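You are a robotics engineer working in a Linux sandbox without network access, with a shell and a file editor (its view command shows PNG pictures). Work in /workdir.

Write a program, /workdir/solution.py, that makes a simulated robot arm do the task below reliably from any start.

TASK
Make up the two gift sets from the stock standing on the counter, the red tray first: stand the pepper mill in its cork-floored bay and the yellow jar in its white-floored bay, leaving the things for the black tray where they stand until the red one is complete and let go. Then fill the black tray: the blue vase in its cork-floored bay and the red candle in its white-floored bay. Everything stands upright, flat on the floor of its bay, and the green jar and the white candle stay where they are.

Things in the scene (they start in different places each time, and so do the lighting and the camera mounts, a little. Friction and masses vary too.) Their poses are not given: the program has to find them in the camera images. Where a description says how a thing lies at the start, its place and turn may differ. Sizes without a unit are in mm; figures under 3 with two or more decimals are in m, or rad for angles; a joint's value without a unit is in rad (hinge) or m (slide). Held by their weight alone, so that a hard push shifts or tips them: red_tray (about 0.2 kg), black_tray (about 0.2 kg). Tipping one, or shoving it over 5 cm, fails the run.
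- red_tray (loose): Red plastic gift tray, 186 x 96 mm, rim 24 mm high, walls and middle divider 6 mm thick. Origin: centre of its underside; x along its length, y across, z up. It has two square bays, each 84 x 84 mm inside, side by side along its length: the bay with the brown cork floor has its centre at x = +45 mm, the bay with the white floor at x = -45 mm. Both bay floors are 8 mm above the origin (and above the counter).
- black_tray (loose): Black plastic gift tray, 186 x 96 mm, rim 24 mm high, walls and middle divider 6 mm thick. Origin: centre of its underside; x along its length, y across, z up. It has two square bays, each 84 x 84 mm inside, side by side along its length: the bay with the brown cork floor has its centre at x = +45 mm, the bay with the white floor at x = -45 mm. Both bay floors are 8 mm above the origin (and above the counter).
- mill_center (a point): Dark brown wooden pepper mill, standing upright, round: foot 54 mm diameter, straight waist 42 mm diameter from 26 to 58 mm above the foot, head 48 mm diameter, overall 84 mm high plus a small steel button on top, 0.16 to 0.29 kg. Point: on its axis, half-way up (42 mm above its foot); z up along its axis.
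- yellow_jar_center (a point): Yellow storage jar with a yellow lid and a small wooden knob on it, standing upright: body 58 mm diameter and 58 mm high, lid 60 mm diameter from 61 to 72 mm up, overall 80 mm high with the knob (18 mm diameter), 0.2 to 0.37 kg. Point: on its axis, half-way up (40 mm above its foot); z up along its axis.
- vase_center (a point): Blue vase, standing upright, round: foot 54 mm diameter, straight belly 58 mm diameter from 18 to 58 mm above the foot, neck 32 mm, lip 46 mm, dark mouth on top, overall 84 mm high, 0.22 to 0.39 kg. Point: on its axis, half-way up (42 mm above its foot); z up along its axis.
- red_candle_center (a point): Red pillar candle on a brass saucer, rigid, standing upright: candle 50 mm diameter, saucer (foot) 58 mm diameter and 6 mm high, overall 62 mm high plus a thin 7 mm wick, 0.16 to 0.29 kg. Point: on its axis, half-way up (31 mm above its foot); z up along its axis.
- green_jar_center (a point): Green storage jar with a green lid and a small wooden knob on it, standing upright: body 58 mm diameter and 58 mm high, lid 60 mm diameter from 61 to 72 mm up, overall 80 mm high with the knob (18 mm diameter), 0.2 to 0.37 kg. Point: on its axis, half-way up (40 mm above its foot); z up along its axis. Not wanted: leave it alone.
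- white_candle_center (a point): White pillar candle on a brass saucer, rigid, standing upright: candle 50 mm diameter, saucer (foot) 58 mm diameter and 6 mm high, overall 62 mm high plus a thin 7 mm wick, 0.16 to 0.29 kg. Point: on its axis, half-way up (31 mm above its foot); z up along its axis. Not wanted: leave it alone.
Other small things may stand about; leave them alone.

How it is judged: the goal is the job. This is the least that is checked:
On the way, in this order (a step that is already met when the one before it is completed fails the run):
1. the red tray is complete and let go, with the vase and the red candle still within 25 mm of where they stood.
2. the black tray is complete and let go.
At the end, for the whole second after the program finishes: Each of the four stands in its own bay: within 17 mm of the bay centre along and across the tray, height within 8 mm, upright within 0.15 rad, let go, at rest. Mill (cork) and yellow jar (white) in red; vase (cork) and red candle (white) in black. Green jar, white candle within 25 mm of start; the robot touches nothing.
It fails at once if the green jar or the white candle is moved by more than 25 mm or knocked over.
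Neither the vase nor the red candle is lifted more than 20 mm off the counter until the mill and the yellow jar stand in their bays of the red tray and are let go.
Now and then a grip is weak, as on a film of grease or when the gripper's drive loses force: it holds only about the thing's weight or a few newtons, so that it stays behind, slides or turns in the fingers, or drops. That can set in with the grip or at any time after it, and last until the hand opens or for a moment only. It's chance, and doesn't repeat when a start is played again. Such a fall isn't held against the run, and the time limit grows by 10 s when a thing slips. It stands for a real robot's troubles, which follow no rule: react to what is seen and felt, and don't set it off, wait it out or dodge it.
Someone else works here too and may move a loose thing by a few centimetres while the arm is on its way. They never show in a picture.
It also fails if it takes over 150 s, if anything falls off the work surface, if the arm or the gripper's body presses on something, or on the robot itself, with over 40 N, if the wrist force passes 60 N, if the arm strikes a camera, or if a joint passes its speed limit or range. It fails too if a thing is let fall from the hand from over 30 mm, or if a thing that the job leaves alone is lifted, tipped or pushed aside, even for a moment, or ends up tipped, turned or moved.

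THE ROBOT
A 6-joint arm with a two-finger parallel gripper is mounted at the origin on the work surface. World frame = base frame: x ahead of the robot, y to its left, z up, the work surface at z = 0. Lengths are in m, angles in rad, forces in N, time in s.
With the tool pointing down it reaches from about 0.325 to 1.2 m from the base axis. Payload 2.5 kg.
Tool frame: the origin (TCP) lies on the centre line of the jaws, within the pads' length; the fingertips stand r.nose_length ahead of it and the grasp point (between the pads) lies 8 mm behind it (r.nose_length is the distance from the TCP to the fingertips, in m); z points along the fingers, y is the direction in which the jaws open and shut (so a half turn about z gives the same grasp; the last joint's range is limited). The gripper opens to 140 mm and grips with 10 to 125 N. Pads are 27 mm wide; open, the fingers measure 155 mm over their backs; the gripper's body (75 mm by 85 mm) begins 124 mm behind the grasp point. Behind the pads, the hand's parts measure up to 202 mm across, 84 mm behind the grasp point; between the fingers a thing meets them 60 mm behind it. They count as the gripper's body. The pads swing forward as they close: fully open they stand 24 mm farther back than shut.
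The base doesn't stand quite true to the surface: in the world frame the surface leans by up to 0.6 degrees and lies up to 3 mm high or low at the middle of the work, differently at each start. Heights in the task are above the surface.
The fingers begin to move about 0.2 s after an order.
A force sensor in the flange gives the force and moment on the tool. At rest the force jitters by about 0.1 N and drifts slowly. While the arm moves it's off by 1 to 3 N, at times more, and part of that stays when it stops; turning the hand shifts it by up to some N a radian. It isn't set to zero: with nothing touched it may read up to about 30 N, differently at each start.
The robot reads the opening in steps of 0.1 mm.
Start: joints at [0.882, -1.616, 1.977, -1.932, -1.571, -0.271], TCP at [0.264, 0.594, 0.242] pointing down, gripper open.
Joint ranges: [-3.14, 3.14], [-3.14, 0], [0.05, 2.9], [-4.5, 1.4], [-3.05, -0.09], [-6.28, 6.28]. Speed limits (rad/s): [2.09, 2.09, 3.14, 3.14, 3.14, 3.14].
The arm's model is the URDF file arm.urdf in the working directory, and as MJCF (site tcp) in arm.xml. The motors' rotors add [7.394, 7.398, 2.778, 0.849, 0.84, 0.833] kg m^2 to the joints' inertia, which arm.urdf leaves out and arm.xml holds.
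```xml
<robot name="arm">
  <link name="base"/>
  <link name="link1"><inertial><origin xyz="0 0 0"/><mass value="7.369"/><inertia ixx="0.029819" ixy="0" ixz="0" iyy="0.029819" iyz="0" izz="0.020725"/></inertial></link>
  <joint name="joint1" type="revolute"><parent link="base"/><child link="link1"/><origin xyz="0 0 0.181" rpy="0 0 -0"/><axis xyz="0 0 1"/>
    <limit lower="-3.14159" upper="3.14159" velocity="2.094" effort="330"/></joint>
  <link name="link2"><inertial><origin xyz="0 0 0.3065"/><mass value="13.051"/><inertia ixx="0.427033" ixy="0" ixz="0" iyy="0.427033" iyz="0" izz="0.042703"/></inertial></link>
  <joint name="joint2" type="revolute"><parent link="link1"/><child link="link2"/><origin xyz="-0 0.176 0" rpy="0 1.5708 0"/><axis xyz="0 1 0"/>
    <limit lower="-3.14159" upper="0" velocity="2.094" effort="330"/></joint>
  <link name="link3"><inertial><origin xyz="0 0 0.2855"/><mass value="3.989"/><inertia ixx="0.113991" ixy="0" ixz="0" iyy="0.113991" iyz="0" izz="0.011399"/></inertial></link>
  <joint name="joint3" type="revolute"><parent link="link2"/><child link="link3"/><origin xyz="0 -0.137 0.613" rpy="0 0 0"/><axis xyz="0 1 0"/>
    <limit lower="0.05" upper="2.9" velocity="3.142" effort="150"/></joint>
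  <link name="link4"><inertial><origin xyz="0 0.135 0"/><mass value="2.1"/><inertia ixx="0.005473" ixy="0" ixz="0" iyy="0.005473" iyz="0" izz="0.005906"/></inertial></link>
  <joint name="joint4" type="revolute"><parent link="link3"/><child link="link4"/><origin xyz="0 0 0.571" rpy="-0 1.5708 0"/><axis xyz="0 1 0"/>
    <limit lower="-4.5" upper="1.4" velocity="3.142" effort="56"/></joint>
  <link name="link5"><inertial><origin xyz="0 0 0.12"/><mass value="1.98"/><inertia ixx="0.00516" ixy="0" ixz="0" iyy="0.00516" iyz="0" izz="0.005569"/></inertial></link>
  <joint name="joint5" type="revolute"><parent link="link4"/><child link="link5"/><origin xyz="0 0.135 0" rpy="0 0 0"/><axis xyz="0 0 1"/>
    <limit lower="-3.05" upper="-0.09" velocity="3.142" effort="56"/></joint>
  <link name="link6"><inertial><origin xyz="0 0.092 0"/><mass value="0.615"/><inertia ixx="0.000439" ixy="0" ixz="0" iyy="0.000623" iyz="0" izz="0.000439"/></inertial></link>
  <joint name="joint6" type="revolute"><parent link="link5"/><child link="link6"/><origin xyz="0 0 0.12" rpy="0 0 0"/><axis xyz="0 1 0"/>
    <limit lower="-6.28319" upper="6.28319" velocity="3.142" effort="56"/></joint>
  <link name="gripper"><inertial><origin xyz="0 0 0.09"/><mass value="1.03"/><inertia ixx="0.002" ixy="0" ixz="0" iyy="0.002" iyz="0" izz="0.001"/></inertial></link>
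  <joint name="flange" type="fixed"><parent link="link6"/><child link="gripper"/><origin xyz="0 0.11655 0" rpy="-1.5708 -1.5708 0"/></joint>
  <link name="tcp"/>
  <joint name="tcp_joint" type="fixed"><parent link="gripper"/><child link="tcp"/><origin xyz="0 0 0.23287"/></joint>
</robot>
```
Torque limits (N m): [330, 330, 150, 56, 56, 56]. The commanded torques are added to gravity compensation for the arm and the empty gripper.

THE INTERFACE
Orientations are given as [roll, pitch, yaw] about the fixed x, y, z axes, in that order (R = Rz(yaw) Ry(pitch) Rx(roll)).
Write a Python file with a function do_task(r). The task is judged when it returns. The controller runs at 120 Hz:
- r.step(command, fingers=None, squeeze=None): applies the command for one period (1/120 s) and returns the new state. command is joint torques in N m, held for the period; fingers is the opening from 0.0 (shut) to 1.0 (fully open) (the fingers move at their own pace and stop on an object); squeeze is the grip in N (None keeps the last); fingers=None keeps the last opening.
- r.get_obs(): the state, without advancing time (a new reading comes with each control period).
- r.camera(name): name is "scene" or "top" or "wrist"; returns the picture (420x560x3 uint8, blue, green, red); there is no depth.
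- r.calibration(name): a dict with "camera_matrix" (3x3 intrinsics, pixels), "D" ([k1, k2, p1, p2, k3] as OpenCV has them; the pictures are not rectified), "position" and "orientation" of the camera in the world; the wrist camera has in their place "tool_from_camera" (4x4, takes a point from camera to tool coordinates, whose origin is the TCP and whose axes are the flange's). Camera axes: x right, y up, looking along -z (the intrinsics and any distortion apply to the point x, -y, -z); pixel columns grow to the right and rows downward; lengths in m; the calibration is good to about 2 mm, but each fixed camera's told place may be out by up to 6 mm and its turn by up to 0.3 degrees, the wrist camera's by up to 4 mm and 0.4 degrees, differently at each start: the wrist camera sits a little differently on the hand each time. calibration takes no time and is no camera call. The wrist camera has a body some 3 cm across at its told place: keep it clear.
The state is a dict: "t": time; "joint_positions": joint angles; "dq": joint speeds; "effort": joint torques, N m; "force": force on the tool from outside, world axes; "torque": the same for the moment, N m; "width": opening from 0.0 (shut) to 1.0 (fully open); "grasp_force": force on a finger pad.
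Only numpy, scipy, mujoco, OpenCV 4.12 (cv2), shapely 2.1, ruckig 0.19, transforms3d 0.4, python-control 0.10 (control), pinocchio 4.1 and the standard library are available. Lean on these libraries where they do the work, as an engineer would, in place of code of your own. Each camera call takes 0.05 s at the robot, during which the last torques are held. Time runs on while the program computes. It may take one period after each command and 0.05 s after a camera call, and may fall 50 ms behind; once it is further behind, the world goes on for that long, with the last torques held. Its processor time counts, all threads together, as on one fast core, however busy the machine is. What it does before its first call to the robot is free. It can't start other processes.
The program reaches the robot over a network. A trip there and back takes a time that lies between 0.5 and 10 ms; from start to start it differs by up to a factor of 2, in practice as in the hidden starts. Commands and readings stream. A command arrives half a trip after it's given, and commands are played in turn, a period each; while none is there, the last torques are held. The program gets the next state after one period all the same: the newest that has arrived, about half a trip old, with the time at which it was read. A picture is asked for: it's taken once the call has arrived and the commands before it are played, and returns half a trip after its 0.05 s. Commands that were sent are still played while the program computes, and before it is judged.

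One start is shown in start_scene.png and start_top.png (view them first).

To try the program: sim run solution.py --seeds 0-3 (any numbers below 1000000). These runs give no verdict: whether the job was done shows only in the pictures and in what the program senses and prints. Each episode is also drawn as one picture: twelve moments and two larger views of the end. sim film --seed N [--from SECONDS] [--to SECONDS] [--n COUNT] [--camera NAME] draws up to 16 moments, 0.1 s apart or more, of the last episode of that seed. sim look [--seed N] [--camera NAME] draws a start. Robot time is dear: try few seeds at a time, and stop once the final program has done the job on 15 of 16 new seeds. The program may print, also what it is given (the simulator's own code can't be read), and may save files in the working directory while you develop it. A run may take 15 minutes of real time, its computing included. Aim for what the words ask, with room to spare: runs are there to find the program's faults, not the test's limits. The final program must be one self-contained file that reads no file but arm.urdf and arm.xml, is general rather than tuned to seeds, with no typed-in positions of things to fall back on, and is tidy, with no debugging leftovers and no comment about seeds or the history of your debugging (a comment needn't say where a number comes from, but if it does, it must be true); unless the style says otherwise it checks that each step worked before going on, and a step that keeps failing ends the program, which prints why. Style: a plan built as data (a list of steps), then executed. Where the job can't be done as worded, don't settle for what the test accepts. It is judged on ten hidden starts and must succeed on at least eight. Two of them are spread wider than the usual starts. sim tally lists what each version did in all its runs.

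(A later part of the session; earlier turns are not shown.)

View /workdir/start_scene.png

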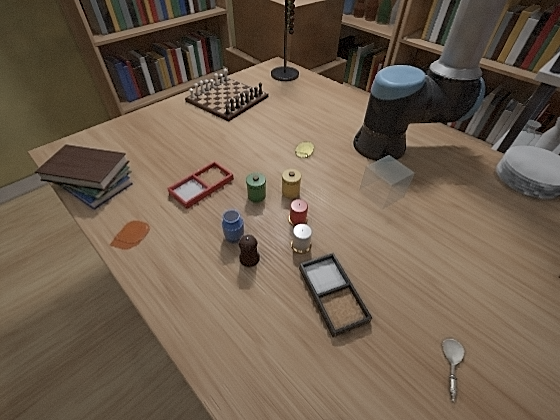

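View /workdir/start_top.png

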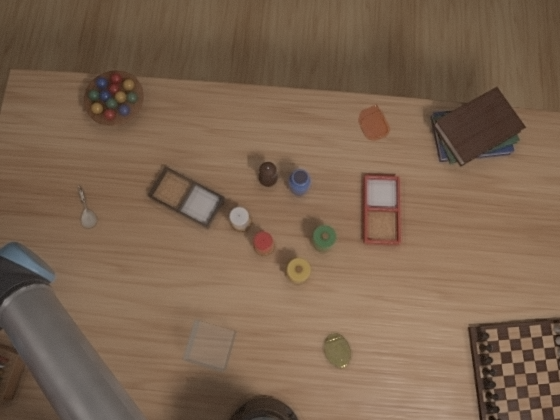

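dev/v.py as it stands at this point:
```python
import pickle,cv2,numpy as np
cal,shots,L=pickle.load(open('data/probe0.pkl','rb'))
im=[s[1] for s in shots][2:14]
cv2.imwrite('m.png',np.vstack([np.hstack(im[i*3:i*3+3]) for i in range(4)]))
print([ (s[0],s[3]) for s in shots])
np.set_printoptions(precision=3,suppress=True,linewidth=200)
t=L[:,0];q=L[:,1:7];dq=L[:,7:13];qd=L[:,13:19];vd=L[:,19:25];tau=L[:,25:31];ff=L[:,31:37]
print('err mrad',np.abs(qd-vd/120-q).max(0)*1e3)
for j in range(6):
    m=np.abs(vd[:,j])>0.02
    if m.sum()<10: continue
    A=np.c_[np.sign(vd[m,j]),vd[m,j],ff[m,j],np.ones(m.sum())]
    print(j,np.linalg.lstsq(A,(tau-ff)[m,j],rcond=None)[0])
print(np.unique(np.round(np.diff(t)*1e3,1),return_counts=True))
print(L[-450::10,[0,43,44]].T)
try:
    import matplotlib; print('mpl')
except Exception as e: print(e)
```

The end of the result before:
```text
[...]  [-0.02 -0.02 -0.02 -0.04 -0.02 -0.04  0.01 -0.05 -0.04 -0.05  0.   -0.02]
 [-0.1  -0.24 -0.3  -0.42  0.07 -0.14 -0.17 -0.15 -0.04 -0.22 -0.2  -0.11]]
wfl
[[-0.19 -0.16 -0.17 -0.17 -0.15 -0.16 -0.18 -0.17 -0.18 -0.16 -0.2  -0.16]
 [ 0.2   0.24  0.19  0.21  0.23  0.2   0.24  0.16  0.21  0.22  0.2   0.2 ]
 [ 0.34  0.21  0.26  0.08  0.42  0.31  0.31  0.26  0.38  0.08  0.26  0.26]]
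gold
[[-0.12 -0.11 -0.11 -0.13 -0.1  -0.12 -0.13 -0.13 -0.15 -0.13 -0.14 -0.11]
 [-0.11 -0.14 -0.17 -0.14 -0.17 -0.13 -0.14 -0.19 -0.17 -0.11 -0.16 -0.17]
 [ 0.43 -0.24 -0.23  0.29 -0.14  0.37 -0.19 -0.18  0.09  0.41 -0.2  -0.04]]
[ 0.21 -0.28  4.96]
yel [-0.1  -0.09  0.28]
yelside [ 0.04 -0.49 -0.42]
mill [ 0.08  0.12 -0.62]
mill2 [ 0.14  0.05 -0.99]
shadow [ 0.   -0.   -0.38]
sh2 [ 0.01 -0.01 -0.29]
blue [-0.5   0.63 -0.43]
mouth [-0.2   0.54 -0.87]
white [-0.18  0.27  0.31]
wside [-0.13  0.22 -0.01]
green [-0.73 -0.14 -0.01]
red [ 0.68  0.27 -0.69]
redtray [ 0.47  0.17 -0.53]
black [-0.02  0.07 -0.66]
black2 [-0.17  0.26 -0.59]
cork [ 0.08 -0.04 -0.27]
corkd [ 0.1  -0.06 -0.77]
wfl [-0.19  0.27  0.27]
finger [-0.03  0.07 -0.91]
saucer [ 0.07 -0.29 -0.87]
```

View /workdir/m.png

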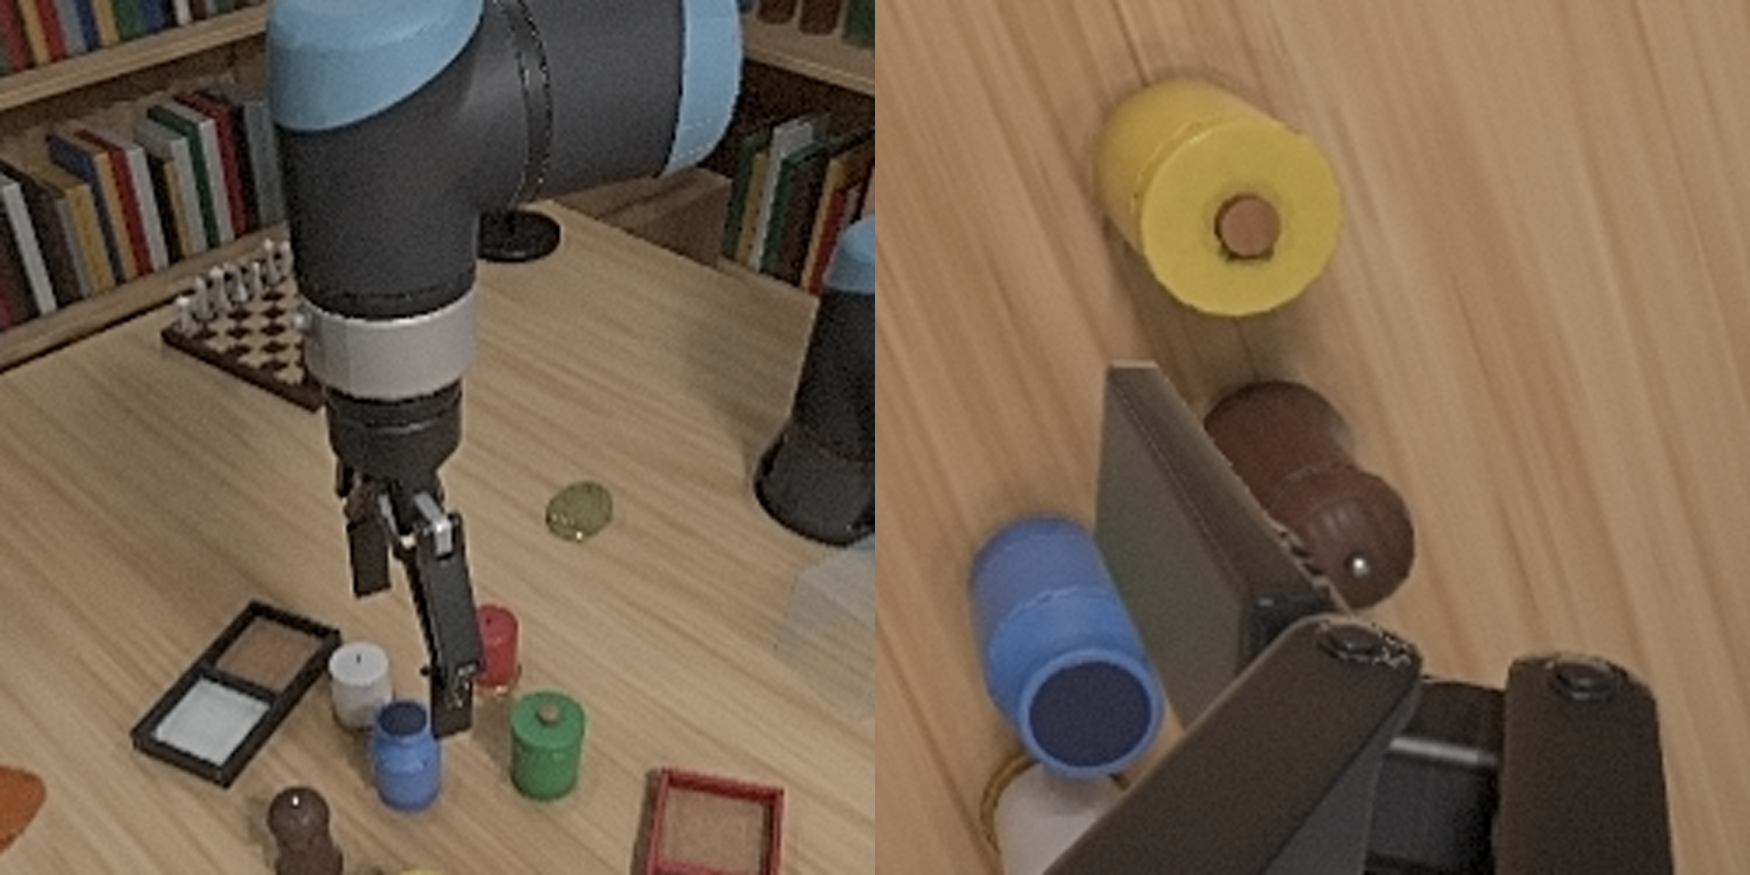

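```bash
cd /workdir; cat > dev/p1.py <<'EOF'
"""Make up two gift sets: stand four things from the counter in the bays of two trays.

The fixed cameras find everything roughly. The wrist camera, calibrated on the
scene itself, gives the exact places and watches the thing in the hand. The job
is the list PLAN at the end of the file; every step checks its own result.
"""
import itertools
import time
from dataclasses import dataclass

import cv2
import numpy as np
import pinocchio as pin
import ruckig
import shapely
from scipy.interpolate import CubicSpline
from scipy.optimize import least_squares, minimize
from scipy.sparse.csgraph import dijkstra
from scipy.spatial.transform import Rotation

cv2.setNumThreads(1)

DT = 1 / 120
UP = np.array([0.0, 0.0, 1.0])


class Failure(Exception):
    """The job cannot go on."""


class Retry(Exception):
    """This try at a step did not work, but another one may."""


# ---------------------------------------------------------------- geometry

def frame(position, rotation=np.eye(3)):
    pose = np.eye(4)
    pose[:3, :3], pose[:3, 3] = rotation, position
    return pose


def apply(pose, points):
    return np.asarray(points) @ pose[:3, :3].T + pose[:3, 3]


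def turn(x=0.0, y=0.0, z=0.0):
    return pin.exp3(np.array([x, y, z], float))


def pointing_down(position, yaw):
    return frame(position, turn(z=yaw) @ turn(x=np.pi))


def yaw_of(pose):
    return np.arctan2(pose[1, 0], pose[0, 0])


def tilt_of(pose):
    return np.arccos(np.clip(pose[2, 2], -1, 1))


def wrap(angle):
    return (angle + np.pi) % (2 * np.pi) - np.pi


def box(xs, ys, zs):
    return np.array(list(itertools.product(xs, ys, zs)))


def lathe(*profile):
    """Points of a convex round solid, from (height, diameter) pairs in mm."""
    a = np.linspace(0, 2 * np.pi, 20, endpoint=False)
    return np.vstack([np.c_[d / 2 * np.cos(a), d / 2 * np.sin(a), np.full(a.size, z)]
                      for z, d in profile]) / 1000


# ---------------------------------------------------------------- the things

RIM, FLOOR, BAY_HALF = 0.024, 0.008, 0.042
BAYS = {"cork": 0.045, "white": -0.045}


@dataclass(eq=False)
class Thing:
    """Something on the counter; pose is that of the centre of its underside."""
    name: str
    colour: str
    solids: list              # convex point sets that make up the coloured body
    height: float
    radius: float = 0.0       # the widest part of a round thing
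    grip: float = 0.0         # the width that the pads close on
    pose: np.ndarray = None

    @property
    def is_tray(self):
        return self.radius == 0.0

    @property
    def xy(self):
        return self.pose[:2, 3]

    @property
    def centre(self):
        return apply(self.pose, UP * self.height / 2)

    def bay(self, floor):
        return apply(self.pose, [BAYS[floor], 0.0, FLOOR])

    def outline(self):
        """What it covers of the counter."""
        points = apply(self.pose, np.vstack(self.solids))[:, :2]
        hull = shapely.multipoints(points).convex_hull
        return hull if self.is_tray else hull.union(shapely.Point(self.xy).buffer(self.radius, 4)).convex_hull


WHITE_FLOOR = box(BAYS["white"] + np.array([-BAY_HALF, BAY_HALF]), (-BAY_HALF, BAY_HALF), (FLOOR,))


def catalogue():
    walls = [box((-0.093, 0.093), (y - 0.003, y + 0.003), (0.004, RIM)) for y in (-0.045, 0.045)]
    walls += [box((x - 0.003, x + 0.003), (-0.048, 0.048), (0.004, RIM)) for x in (-0.09, 0.0, 0.09)]
    jar = [lathe((0, 58), (61, 60), (72, 60))]
    candle = [lathe((6, 50), (62, 50))]
    mill = [lathe((0, 54), (12, 54), (26, 42)), lathe((26, 42), (58, 42)),
            lathe((58, 42), (66, 48), (76, 46), (84, 30))]
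    vase = [lathe((0, 54), (18, 58), (58, 58), (72, 32)), lathe((74, 32), (84, 46))]
    things = [Thing("red tray", "red", walls, RIM),
              Thing("black tray", "black", walls, RIM),
              Thing("pepper mill", "brown", mill, 0.084, 0.027, 0.048),
              Thing("yellow jar", "yellow", jar, 0.080, 0.030, 0.060),
              Thing("blue vase", "blue", vase, 0.084, 0.029, 0.058),
              Thing("red candle", "red", candle, 0.062, 0.029, 0.050),
              Thing("green jar", "green", jar, 0.080, 0.030, 0.060),
              Thing("white candle", "white", candle, 0.062, 0.029, 0.050)]
    return {thing.name: thing for thing in things}


# ---------------------------------------------------------------- the hand

STROKE, PAD_HALF, FINGER_THICKNESS = 0.140, 0.0135, 0.014


def pad_setback(width):
    """How far the pads stand behind their place with the hand shut; they swing on 100 mm links."""
    return 0.1 * (1 - np.sqrt(1 - (width / 0.2 - 0.049) ** 2))


def hand_solids(width, nose):
    """The fingers and their links in the tool frame, drawn a little too large."""
    tip, y = nose - pad_setback(width), width / 2
    pad = np.vstack([box((-0.015, 0.015), (y - 0.001, y + 0.009), (tip + 0.003,)),
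                     box((-0.015, 0.015), (y - 0.001, y + 0.020), (tip - 0.070,))])
    links = np.vstack([box((-0.021, 0.021), (y - 0.006, y + 0.034), (tip - 0.072,)),
                       box((-0.021, 0.021), (0.0, 0.065), (-0.160,))])
    return [solid * [1, side, 1] for solid in (pad, links) for side in (-1, 1)]


# ---------------------------------------------------------------- the pictures

# How well a pixel fits each colour (1 and over: surely, -1 and under: surely not). The arguments are
# log(red/green), log(blue/green) and log(green), each less that of the bare counter.
COLOURS = {
    "red": lambda a, b, v: [(a - 0.28) / 0.12, (b - 0.02) / 0.06],
    "green": lambda a, b, v: [(-0.28 - a) / 0.12, (0.12 - b) / 0.08],
    "blue": lambda a, b, v: [(b - 0.35) / 0.08],
    "yellow": lambda a, b, v: [(-0.12 - a - b) / 0.07, (a + 0.26) / 0.06],
    "white": lambda a, b, v: [(b - a - 0.19) / 0.1, (0.38 - b) / 0.06, (b - 0.06) / 0.05, (v + 0.28) / 0.15],
    "black": lambda a, b, v: [(-0.3 - v) / 0.15, (b - a - 0.06) / 0.06, (0.38 - b) / 0.06, b / 0.04],
    "brown": lambda a, b, v: [(-0.42 - v) / 0.15, (a + b - 0.08) / 0.05, (a + 0.01) / 0.04, (0.36 - a) / 0.08],
}
LOOK_ALIKE = {"brown": ("brown", "red", "black"), "black": ("black", "brown")}


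class View:
    """One picture, with the place it was taken from."""

    def __init__(self, image, calibration, pose, tool=None, hand=()):
        self.K, self.k1 = np.array(calibration["camera_matrix"]), calibration["D"][0]
        self.D = np.array(calibration["D"], float)
        self.tool = tool
        self.place(pose)
        self.shape = image.shape[:2]
        self.hand = self.draw([apply(tool, solid) for solid in hand])
        log = cv2.LUT(cv2.GaussianBlur(image, (3, 3), 0), np.log(np.arange(256, dtype=np.float32) + 4))
        blue, green, red = cv2.split(log)
        self.features = [red - green, blue - green, green]
        sample = np.array([f[40:-40:8, 60:-60:8][self.hand[40:-40:8, 60:-60:8] == 0] for f in self.features])
        wood = np.median(sample, axis=1)
        for _ in range(2):
            distance = np.abs(sample[:2] - wood[:2, None]).sum(axis=0)
            wood = np.median(sample[:, distance <= np.median(distance)], axis=1)
        for feature, level in zip(self.features, wood):
            feature -= level

    def place(self, pose):
        self.pose = pose
        self.from_world = np.diag([1.0, -1.0, -1.0, 1.0]) @ np.linalg.inv(pose)

    def project(self, points):
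        p = apply(self.from_world, points)
        u = np.clip(p[..., :2] / np.maximum(p[..., 2:], 0.01), -1.5, 1.5)
        u = u * (1 + self.k1 * np.minimum((u * u).sum(axis=-1, keepdims=True), 1.0))
        return u * self.K.diagonal()[:2] + self.K[:2, 2]

    def ground(self, pixels, z):
        """The points at height z that are seen at these pixels."""
        u = cv2.undistortPoints(np.reshape(pixels, (-1, 1, 2)).astype(float), self.K, self.D)[:, 0]
        rays = np.c_[u, np.ones(len(u))] @ self.from_world[:3, :3]
        return self.pose[:3, 3] + rays * (z - self.pose[2, 3]) / rays[:, 2:]

    def draw(self, solids, corner=(0, 0), shape=None):
        mask = np.zeros(shape or self.shape, np.uint8)
        for solid in solids:
            hull = cv2.convexHull(np.rint((self.project(solid) - corner) * 16).astype(np.int32))
            cv2.fillConvexPoly(mask, hull, 1, shift=4)
        return mask

    def colour(self, name, window=np.s_[:, :]):
        tests = COLOURS[name](*(feature[window] for feature in self.features))
        return np.clip(np.minimum.reduce(tests), -1, 1)


class Patch:
    """The part of a view around a thing, as evidence (-1 to 1) for and against its colours."""

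    def __init__(self, view, thing, others, reach):
        self.view, self.thing = view, thing
        points = apply(thing.pose, np.vstack(thing.solids))
        pixels = view.project(box(*zip(points.min(axis=0) - [reach, reach, 0], points.max(axis=0) + [reach, reach, 0])))
        low = np.floor(pixels.min(axis=0)).astype(int).clip(-120, 680)
        high = np.ceil(pixels.max(axis=0)).astype(int).clip(low + 1, 681)
        self.corner, self.shape = low, tuple((high - low)[::-1])
        first, last = low.clip(0, view.shape[::-1]), high.clip(0, view.shape[::-1])
        window = np.s_[first[1]:last[1], first[0]:last[0]]
        inner = np.s_[first[1] - low[1]:last[1] - low[1], first[0] - low[0]:last[0] - low[0]]
        self.evidence = []
        for colour in [thing.colour] + ["white"] * thing.is_tray:
            evidence = np.zeros(self.shape, np.float32)
            if (last > first).all():
                evidence[inner] = view.colour(colour, window) * (1 - view.hand[window])
            self.evidence.append(evidence)
        for other in others:
            covered = view.draw([apply(other.pose, s) for s in other.solids], low, self.shape)
            covered = cv2.dilate(covered, None) > 0
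            alike = other.colour in LOOK_ALIKE.get(thing.colour, (thing.colour,))
            for evidence in self.evidence:
                evidence[covered & (alike | (evidence < 0))] = 0
            if other.is_tray and thing.colour == "white":
                self.evidence[0][view.draw([apply(other.pose, WHITE_FLOOR)], low, self.shape) > 0] = 0

    def masks(self, pose):
        body = self.view.draw([apply(pose, s) for s in self.thing.solids], self.corner, self.shape)
        if not self.thing.is_tray:
            return [body]
        return [body, self.view.draw([apply(pose, WHITE_FLOOR)], self.corner, self.shape) > body]

    def score(self, pose):
        return sum(float(cv2.sumElems(cv2.copyTo(e, m.view(np.uint8)))[0])
                   for e, m in zip(self.evidence, self.masks(pose)))

    def quality(self, pose):
        """(how well the outline fits, up to 1; how much of the thing is in sight, up to 1)."""
        body, evidence = self.masks(pose)[0], self.evidence[0]
        size = max(int(body.sum()), 1)
        around = cv2.dilate(body, None, iterations=2 + int(0.06 * size ** 0.5)) > cv2.dilate(body, None)
        inside = evidence[body > 0]
        seen = np.count_nonzero(inside)
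        spill = np.count_nonzero(evidence[around] > 0) / max(np.count_nonzero(evidence[around]), 1)
        return np.count_nonzero(inside > 0) / max(seen, 1) - spill, seen / size

    def candidates(self, pose, count=1):
        """The best places for the thing, turned as in pose, as (score, pose) pairs."""
        masks = [m.astype(np.uint8) for m in self.masks(pose)]
        x, y, w, h = cv2.boundingRect(cv2.dilate(masks[0], None, iterations=3))
        if w == 0:
            return []
        response = 0
        for evidence, mask in zip(self.evidence, masks):
            template = 2.0 * mask - cv2.dilate(mask, None, iterations=3)
            response = response + cv2.matchTemplate(evidence, template[y:y + h, x:x + w].astype(np.float32),
                                                    cv2.TM_CCORR)
        centre = apply(pose, UP * self.thing.height / 2)
        found = []
        for _ in range(count):
            _, score, _, at = cv2.minMaxLoc(response)
            cv2.circle(response, at, max(w, h) // 2, -1e9, -1)
            point = self.view.ground(self.view.project(centre) + np.subtract(at, (x, y)), centre[2])[0]
            found.append((score, frame(point - centre) @ pose))
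        return found


def refine(patches, pose, axes, breathe):
    """The pose near the given one that fits best. axes: 0-2 shift along x, y, z; 3-5 turn about them."""
    pivot = apply(pose, UP * patches[0].thing.height / 2)

    def moved(steps):
        change = np.zeros(6)
        change[list(axes)] = steps
        return frame(pivot + change[:3] / 1000, turn(*change[3:] / 60)) @ frame(-pivot) @ pose

    def cost(steps):
        breathe()
        return -sum(patch.score(moved(steps)) for patch in patches)

    n = len(axes)
    options = {"initial_simplex": np.vstack([np.zeros(n), 3 * np.eye(n)]), "xatol": 0.25, "fatol": np.inf,
               "maxfev": 10 * n * n}
    return moved(minimize(cost, np.zeros(n), method="Nelder-Mead", options=options).x)


# ---------------------------------------------------------------- the world as seen

class World:
    """Where the counter and the things are, kept up to date from the pictures."""

    def __init__(self, mount, breathe):
        self.things = catalogue()
        self.mount = np.array(mount)     # the wrist camera in the tool frame
        self.breathe = breathe
        self.middle = np.zeros(2)
        self.plane = np.zeros(3)         # the counter's height at middle, and its slopes
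        self.clutter = shapely.Polygon()

    @property
    def trays(self):
        return [t for t in self.things.values() if t.is_tray]

    @property
    def items(self):
        return [t for t in self.things.values() if not t.is_tray]

    def others(self, thing):
        return [t for t in self.things.values() if t is not thing and t.pose is not None]

    def counter(self, xy):
        return self.plane[0] + self.plane[1:] @ (xy[:2] - self.middle)

    def support(self, thing, xy):
        """The height at which the thing would stand there."""
        in_tray = not thing.is_tray and any(
            (np.abs(apply(np.linalg.inv(tray.pose), [*xy[:2], 0])[:2]) < (0.09, 0.045)).all()
            for tray in self.trays if tray.pose is not None)
        return self.counter(xy) + FLOOR * in_tray

    def stand(self, thing, pose):
        """Put the thing upright on its support at the place of pose."""
        xy = pose[:2, 3]
        thing.pose = frame([*xy, self.support(thing, xy)], turn(z=yaw_of(pose) * thing.is_tray))

    def patch(self, view, thing, reach):
        self.breathe()
        return Patch(view, thing, self.others(thing), reach)

    def fit(self, view, thing):
        """Refine an upright thing's pose in one view; returns the quality of the fit."""
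        patch = self.patch(view, thing, 0.015)
        self.stand(thing, refine([patch], thing.pose, (0, 1, 5) if thing.is_tray else (0, 1), self.breathe))
        return patch.quality(thing.pose)

    def search(self, view, thing, reach, yaws=(0.0,), count=1):
        patch, found = self.patch(view, thing, reach), []
        for yaw in yaws:
            found += patch.candidates(thing.pose @ frame(np.zeros(3), turn(z=yaw)), count)
            self.breathe()
        return [pose for _, pose in sorted(found, key=lambda pair: -pair[0])]

    def discover(self, top, scene):
        """Find every thing in the top view; the side view picks the true one among look-alikes."""
        ahead = top.ground(top.K[:2, 2], 0.0)[0]
        for thing in self.things.values():
            thing.pose = frame(ahead)
            if thing.is_tray:
                places = self.search(top, thing, 0.55, np.radians(np.arange(0, 360, 10)))[:3]
            else:
                places = self.search(top, thing, 0.45, count=4)
            rated = []
            for pose in places:
                self.stand(thing, pose)
                from_top, _ = self.fit(top, thing)
                pose = thing.pose
                from_side, _ = self.fit(scene, thing)
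                apart = np.linalg.norm(thing.xy - pose[:2, 3])
                rated.append((from_top + from_side - 40 * max(apart - 0.015, 0), pose))
            best, thing.pose = max(rated, key=lambda pair: pair[0])
            DEBUG("discover", thing.name, np.round([r[0] for r in rated], 2), thing.xy.round(3))
            if best < 0.3:
                raise Retry(f"the {thing.name} is not to be seen")
        self.middle = np.mean([item.xy for item in self.items], axis=0)
        self.clutter = self.find_clutter(top)

    def find_clutter(self, top):
        """The outlines of whatever else is not bare counter."""
        a, b, v = (cv2.blur(feature, (5, 5)) for feature in top.features)
        foreign = ((np.hypot(a, b) > 0.075) | (v < -0.9)).astype(np.uint8)
        for thing in self.things.values():
            known = top.draw([apply(thing.pose, np.vstack(thing.solids))])
            foreign[cv2.dilate(known, None, iterations=7) > 0] = 0
        contours, _ = cv2.findContours(cv2.morphologyEx(foreign, cv2.MORPH_OPEN, np.ones((5, 5))),
                                       cv2.RETR_EXTERNAL, cv2.CHAIN_APPROX_SIMPLE)
        self.breathe()
        shapes = [shapely.Polygon(top.ground(c, 0.0)[:, :2]).buffer(0) for c in contours if cv2.contourArea(c) > 60]
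        return shapely.union_all(shapes).simplify(0.005)

    def track(self, view, thing, reach=0.06):
        """Update an upright thing from a wrist view; False (and no change) if it isn't clearly seen."""
        before = thing.pose
        patch = self.patch(view, thing, 0.005)
        fit, seen = patch.quality(before)
        if seen < 0.35:
            return False
        if fit < 0.7:
            yaws = np.radians(np.arange(-24, 25, 6)) if thing.is_tray else (0.0,)
            for pose in self.search(view, thing, reach, yaws)[:1]:
                self.stand(thing, pose)
        fit, seen = self.fit(view, thing)
        DEBUG("track", thing.name, round(fit, 2), round(seen, 2), ((thing.pose - before)[:3, 3] * 1000).round(1))
        if fit < 0.55 or seen < (0.35 if thing.is_tray else 0.6):
            thing.pose = before
            return False
        return True

    def calibrate(self, sightings):
        """Adjust the wrist camera's mount and the counter's plane so that all (view, thing, pose) agree."""
        things = list(dict.fromkeys(thing for _, thing, _ in sightings))
        marks = {t: box((-0.07, 0.07), (0,), (0.018,)) if t.is_tray else UP[None] * 0.55 * t.height for t in things}
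        pixels = [view.project(apply(pose, marks[thing])) for view, thing, pose in sightings]
        spread = np.array([0.002] * 3 + [0.004] * 3 + [0.002, 0.006, 0.006])
        start = np.array([[*t.xy, yaw_of(t.pose)] for t in things])
        told = self.mount

        def residuals(x):
            self.breathe()
            change = x[:9] * spread
            self.mount, self.plane = told @ frame(change[:3], turn(*change[3:6])), change[6:]
            for thing, (px, py, yaw) in zip(things, start + x[9:].reshape(-1, 3) / 100):
                thing.pose = frame([px, py, self.counter(np.array([px, py]))], turn(z=yaw))
            errors = []
            for (view, thing, _), seen in zip(sightings, pixels):
                view.place(view.tool @ self.mount)
                error = (view.project(apply(thing.pose, marks[thing])) - seen).ravel()
                errors.append(error / (1 + error @ error / 8) ** 0.45)
            return np.concatenate(errors + [x[:9], 0.01 * x[9:]])

        x = least_squares(residuals, np.zeros(9 + start.size), max_nfev=12).x
        res = residuals(x)
        DEBUG("calib", (x[:9] * spread * 1000).round(1), "rms", res[:-x.size].std().round(2), len(sightings))
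        for thing in self.things.values():
            self.stand(thing, thing.pose)
EOF
cat > dev/t1.py <<'EOF'
import pickle,time
exec(open('dev/p1.py').read())
DEBUG=print
cal,shots,L=pickle.load(open('data/probe0.pkl','rb'))
def fixed(n,im): return View(im,cal[n],frame(cal[n]['position'],Rotation.from_euler('xyz',cal[n]['orientation']).as_matrix()))
W=World(cal['wrist']['tool_from_camera'],lambda:None)
t=time.process_time()
sc,top=fixed('scene',shots[0][1]),fixed('top',shots[1][1]); print(time.process_time()-t)
W.discover(top,sc); print(time.process_time()-t)
def over(v,im):
    im=im.copy()
    for m in [v.draw([apply(t.pose,s) for s in t.solids]) for t in W.things.values()]+[v.hand]:
        c,_=cv2.findContours(m,cv2.RETR_LIST,cv2.CHAIN_APPROX_NONE); cv2.drawContours(im,c,-1,(255,255,0),1)
    return im
def cls(v):
    o=np.zeros(v.shape+(3,),np.uint8)
    for k,c in dict(red=(0,0,255),green=(0,255,0),blue=(255,0,0),yellow=(0,255,255),white=(255,255,255),black=(120,120,120),brown=(0,80,160)).items(): o[v.colour(k)>0]=c
    return o
out=[over(top,shots[1][1]),cls(top),over(sc,shots[0][1]),cls(sc)]
for g in W.clutter.geoms: cv2.polylines(out[0],[top.project(np.c_[np.array(g.exterior.coords),np.zeros(len(g.exterior.coords))]).astype(np.int32)],True,(0,0,255))
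S=[];V=[]
for i in (3,4,5,6,7,12):
    n,im,T,w=shots[i]; t=time.process_time()
    v=View(im,cal[n],T@W.mount,T,hand_solids(w*.14,.011))
    for th in W.things.values():
        if W.track(v,th): S.append((v,th,th.pose))
    print(time.process_time()-t); V.append((v,im))
    if i>3 and i!=6: out+=[over(v,im),cls(v)]
t=time.process_time();W.calibrate(S);print(time.process_time()-t)
for v,im in V:
    print()
    for th in W.things.values():
        p=th.pose; W.track(v,th); th.pose=p
cv2.imwrite('m.png',np.vstack([np.hstack(out[i*4:i*4+4]) for i in range(3)]))
EOF
OMP_NUM_THREADS=1 python3 dev/t1.py
```

View /workdir/m.png

```text
0.022221319000000017
discover red tray [1.03 0.53 0.55] [0.502 0.21 ]
discover black tray [0.83 0.79 0.73] [ 0.639 -0.202]
discover pepper mill [ 1.22 -1.6  -0.3  -1.39] [ 0.689 -0.004]
discover yellow jar [ 1.94  1.06  0.   -1.33] [0.699 0.104]
discover blue vase [ 1.48  0.    0.   -6.84] [ 0.602 -0.021]
discover red candle [1.43 0.   0.   0.  ] [ 0.46  -0.071]
discover green jar [1.43 0.   0.   0.  ] [0.511 0.047]
discover white candle [1.61 0.   0.   1.94] [ 0.606 -0.016]
0.7185906339999999
track red tray 0.83 1.0 [-8.  -5.5  0. ]
track yellow jar 0.94 1.0 [-9.5 -5.1  0. ]
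track red candle 0.91 0.46 [-7.4 -9.3  0. ]
track green jar 0.82 1.0 [-8.1 -6.1  0. ]
0.08282272199999996
track red tray 0.58 0.8 [-4.7  3.8  0. ]
track black tray 0.8 0.93 [-12.3  -1.3   0. ]
track pepper mill 0.73 1.0 [-11.6  -4.3   0. ]
track yellow jar 0.92 1.0 [-4.   2.5  0. ]
track blue vase 0.96 0.91 [-12.6  -1.9   0. ]
track red candle 0.77 0.68 [-15.5  -3.5   0. ]
track green jar 0.74 1.0 [-4.7  4.2  0. ]
0.1931743050000001
track black tray 0.85 1.0 [2.9 5.7 0. ]
track pepper mill 0.49 1.0 [1.9 3.  0. ]
track yellow jar 0.97 0.36 [2.5 5.1 0. ]
track blue vase 0.9 0.78 [3.9 4.8 0. ]
track red candle 0.64 0.52 [ 8.7 16.6  0. ]
0.10609223100000009
track pepper mill 0.69 1.0 [0.5 5.1 0. ]
track yellow jar 0.92 1.0 [2.2 5.5 0. ]
track blue vase 0.97 0.92 [-0.7  0.7  0. ]
track red candle 0.79 1.0 [8.8 7.3 0. ]
track green jar 0.76 0.91 [1.  8.1 0. ]
0.04162348599999999
track red tray 0.5 0.35 [0.7 0.2 0. ]
track black tray 0.81 0.69 [-2.  -5.4  0. ]
track pepper mill 0.72 1.0 [ 16.5 -16.    0. ]
track yellow jar 0.9 1.0 [-2.5 -5.2  0. ]
track blue vase 0.96 0.9 [-3.4 -4.8  0. ]
track green jar 0.82 1.0 [-1.2 -8.1  0. ]
0.2748856970000002
track black tray 0.82 0.68 [ 0.1 -0.4  0. ]
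track pepper mill 0.71 1.0 [0. 0. 0.]
track yellow jar 0.9 1.0 [0.1 0.1 0. ]
track blue vase 0.96 0.8 [ 0.5 -0.1  0. ]
track green jar 0.93 0.48 [-2.9 -0.7  0. ]
0.04890820900000037
calib [-1.4  2.3  0.6  2.7  2.2  1.2 -0.  -2.5 -0.2] rms 0.8 26
0.2558985279999999

track red tray 0.83 1.0 [-0.3 -0.2  0. ]
track yellow jar 0.94 1.0 [-0.3  0.6  0. ]
track blue vase 0.98 0.39 [-0.1 -1.4  0. ]
track red candle 0.91 0.46 [-1.8 -3.5  0. ]
track green jar 0.82 1.0 [ 0.6  0.8 -0. ]

track red tray 0.58 0.8 [ 0.3 -0.3 -0. ]
track black tray 0.8 0.92 [ 0.   0.3 -0. ]
track pepper mill 0.73 1.0 [-16.1  10.9   0. ]
track yellow jar 0.92 1.0 [-0.  -0.1  0. ]
track blue vase 0.97 0.9 [ 0.  -0.2 -0. ]
track red candle 0.77 0.68 [-5.2 -1.7  0. ]
track green jar 0.74 1.0 [-0.8 -0.2  0. ]

track black tray 0.85 1.0 [-0.6  0.   0. ]
track pepper mill 0.49 1.0 [-18.2   8.5   0. ]
track blue vase 0.93 0.76 [ 1.2 -0.5 -0. ]
track red candle 0.67 0.53 [-1.6 10.3  0. ]

track pepper mill 0.7 1.0 [-17.4  10.7   0. ]
track yellow jar 0.92 1.0 [-0.2 -0.3  0. ]
track blue vase 0.97 0.91 [ 0.5  0.7 -0. ]
track red candle 0.79 1.0 [-0.   0.9 -0. ]
track green jar 0.76 0.92 [-0.9  2.5  0. ]

track black tray 0.81 0.69 [ 0.2  0.1 -0. ]
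track pepper mill 0.72 1.0 [ 0.1 -0.1 -0. ]
track yellow jar 0.9 1.0 [-0.1 -0.2  0. ]
track blue vase 0.96 0.9 [-0.7  0.   0. ]
track green jar 0.82 1.0 [ 0.2 -1.  -0. ]

track black tray 0.81 0.68 [ 0.1 -0.2 -0. ]
track pepper mill 0.71 1.0 [-0.3  0.8  0. ]
track yellow jar 0.9 1.0 [-0.1  0.2  0. ]
track blue vase 0.96 0.8 [-0.1  0.3  0. ]
track green jar 0.94 0.48 [-3.1 -1.   0. ]
```

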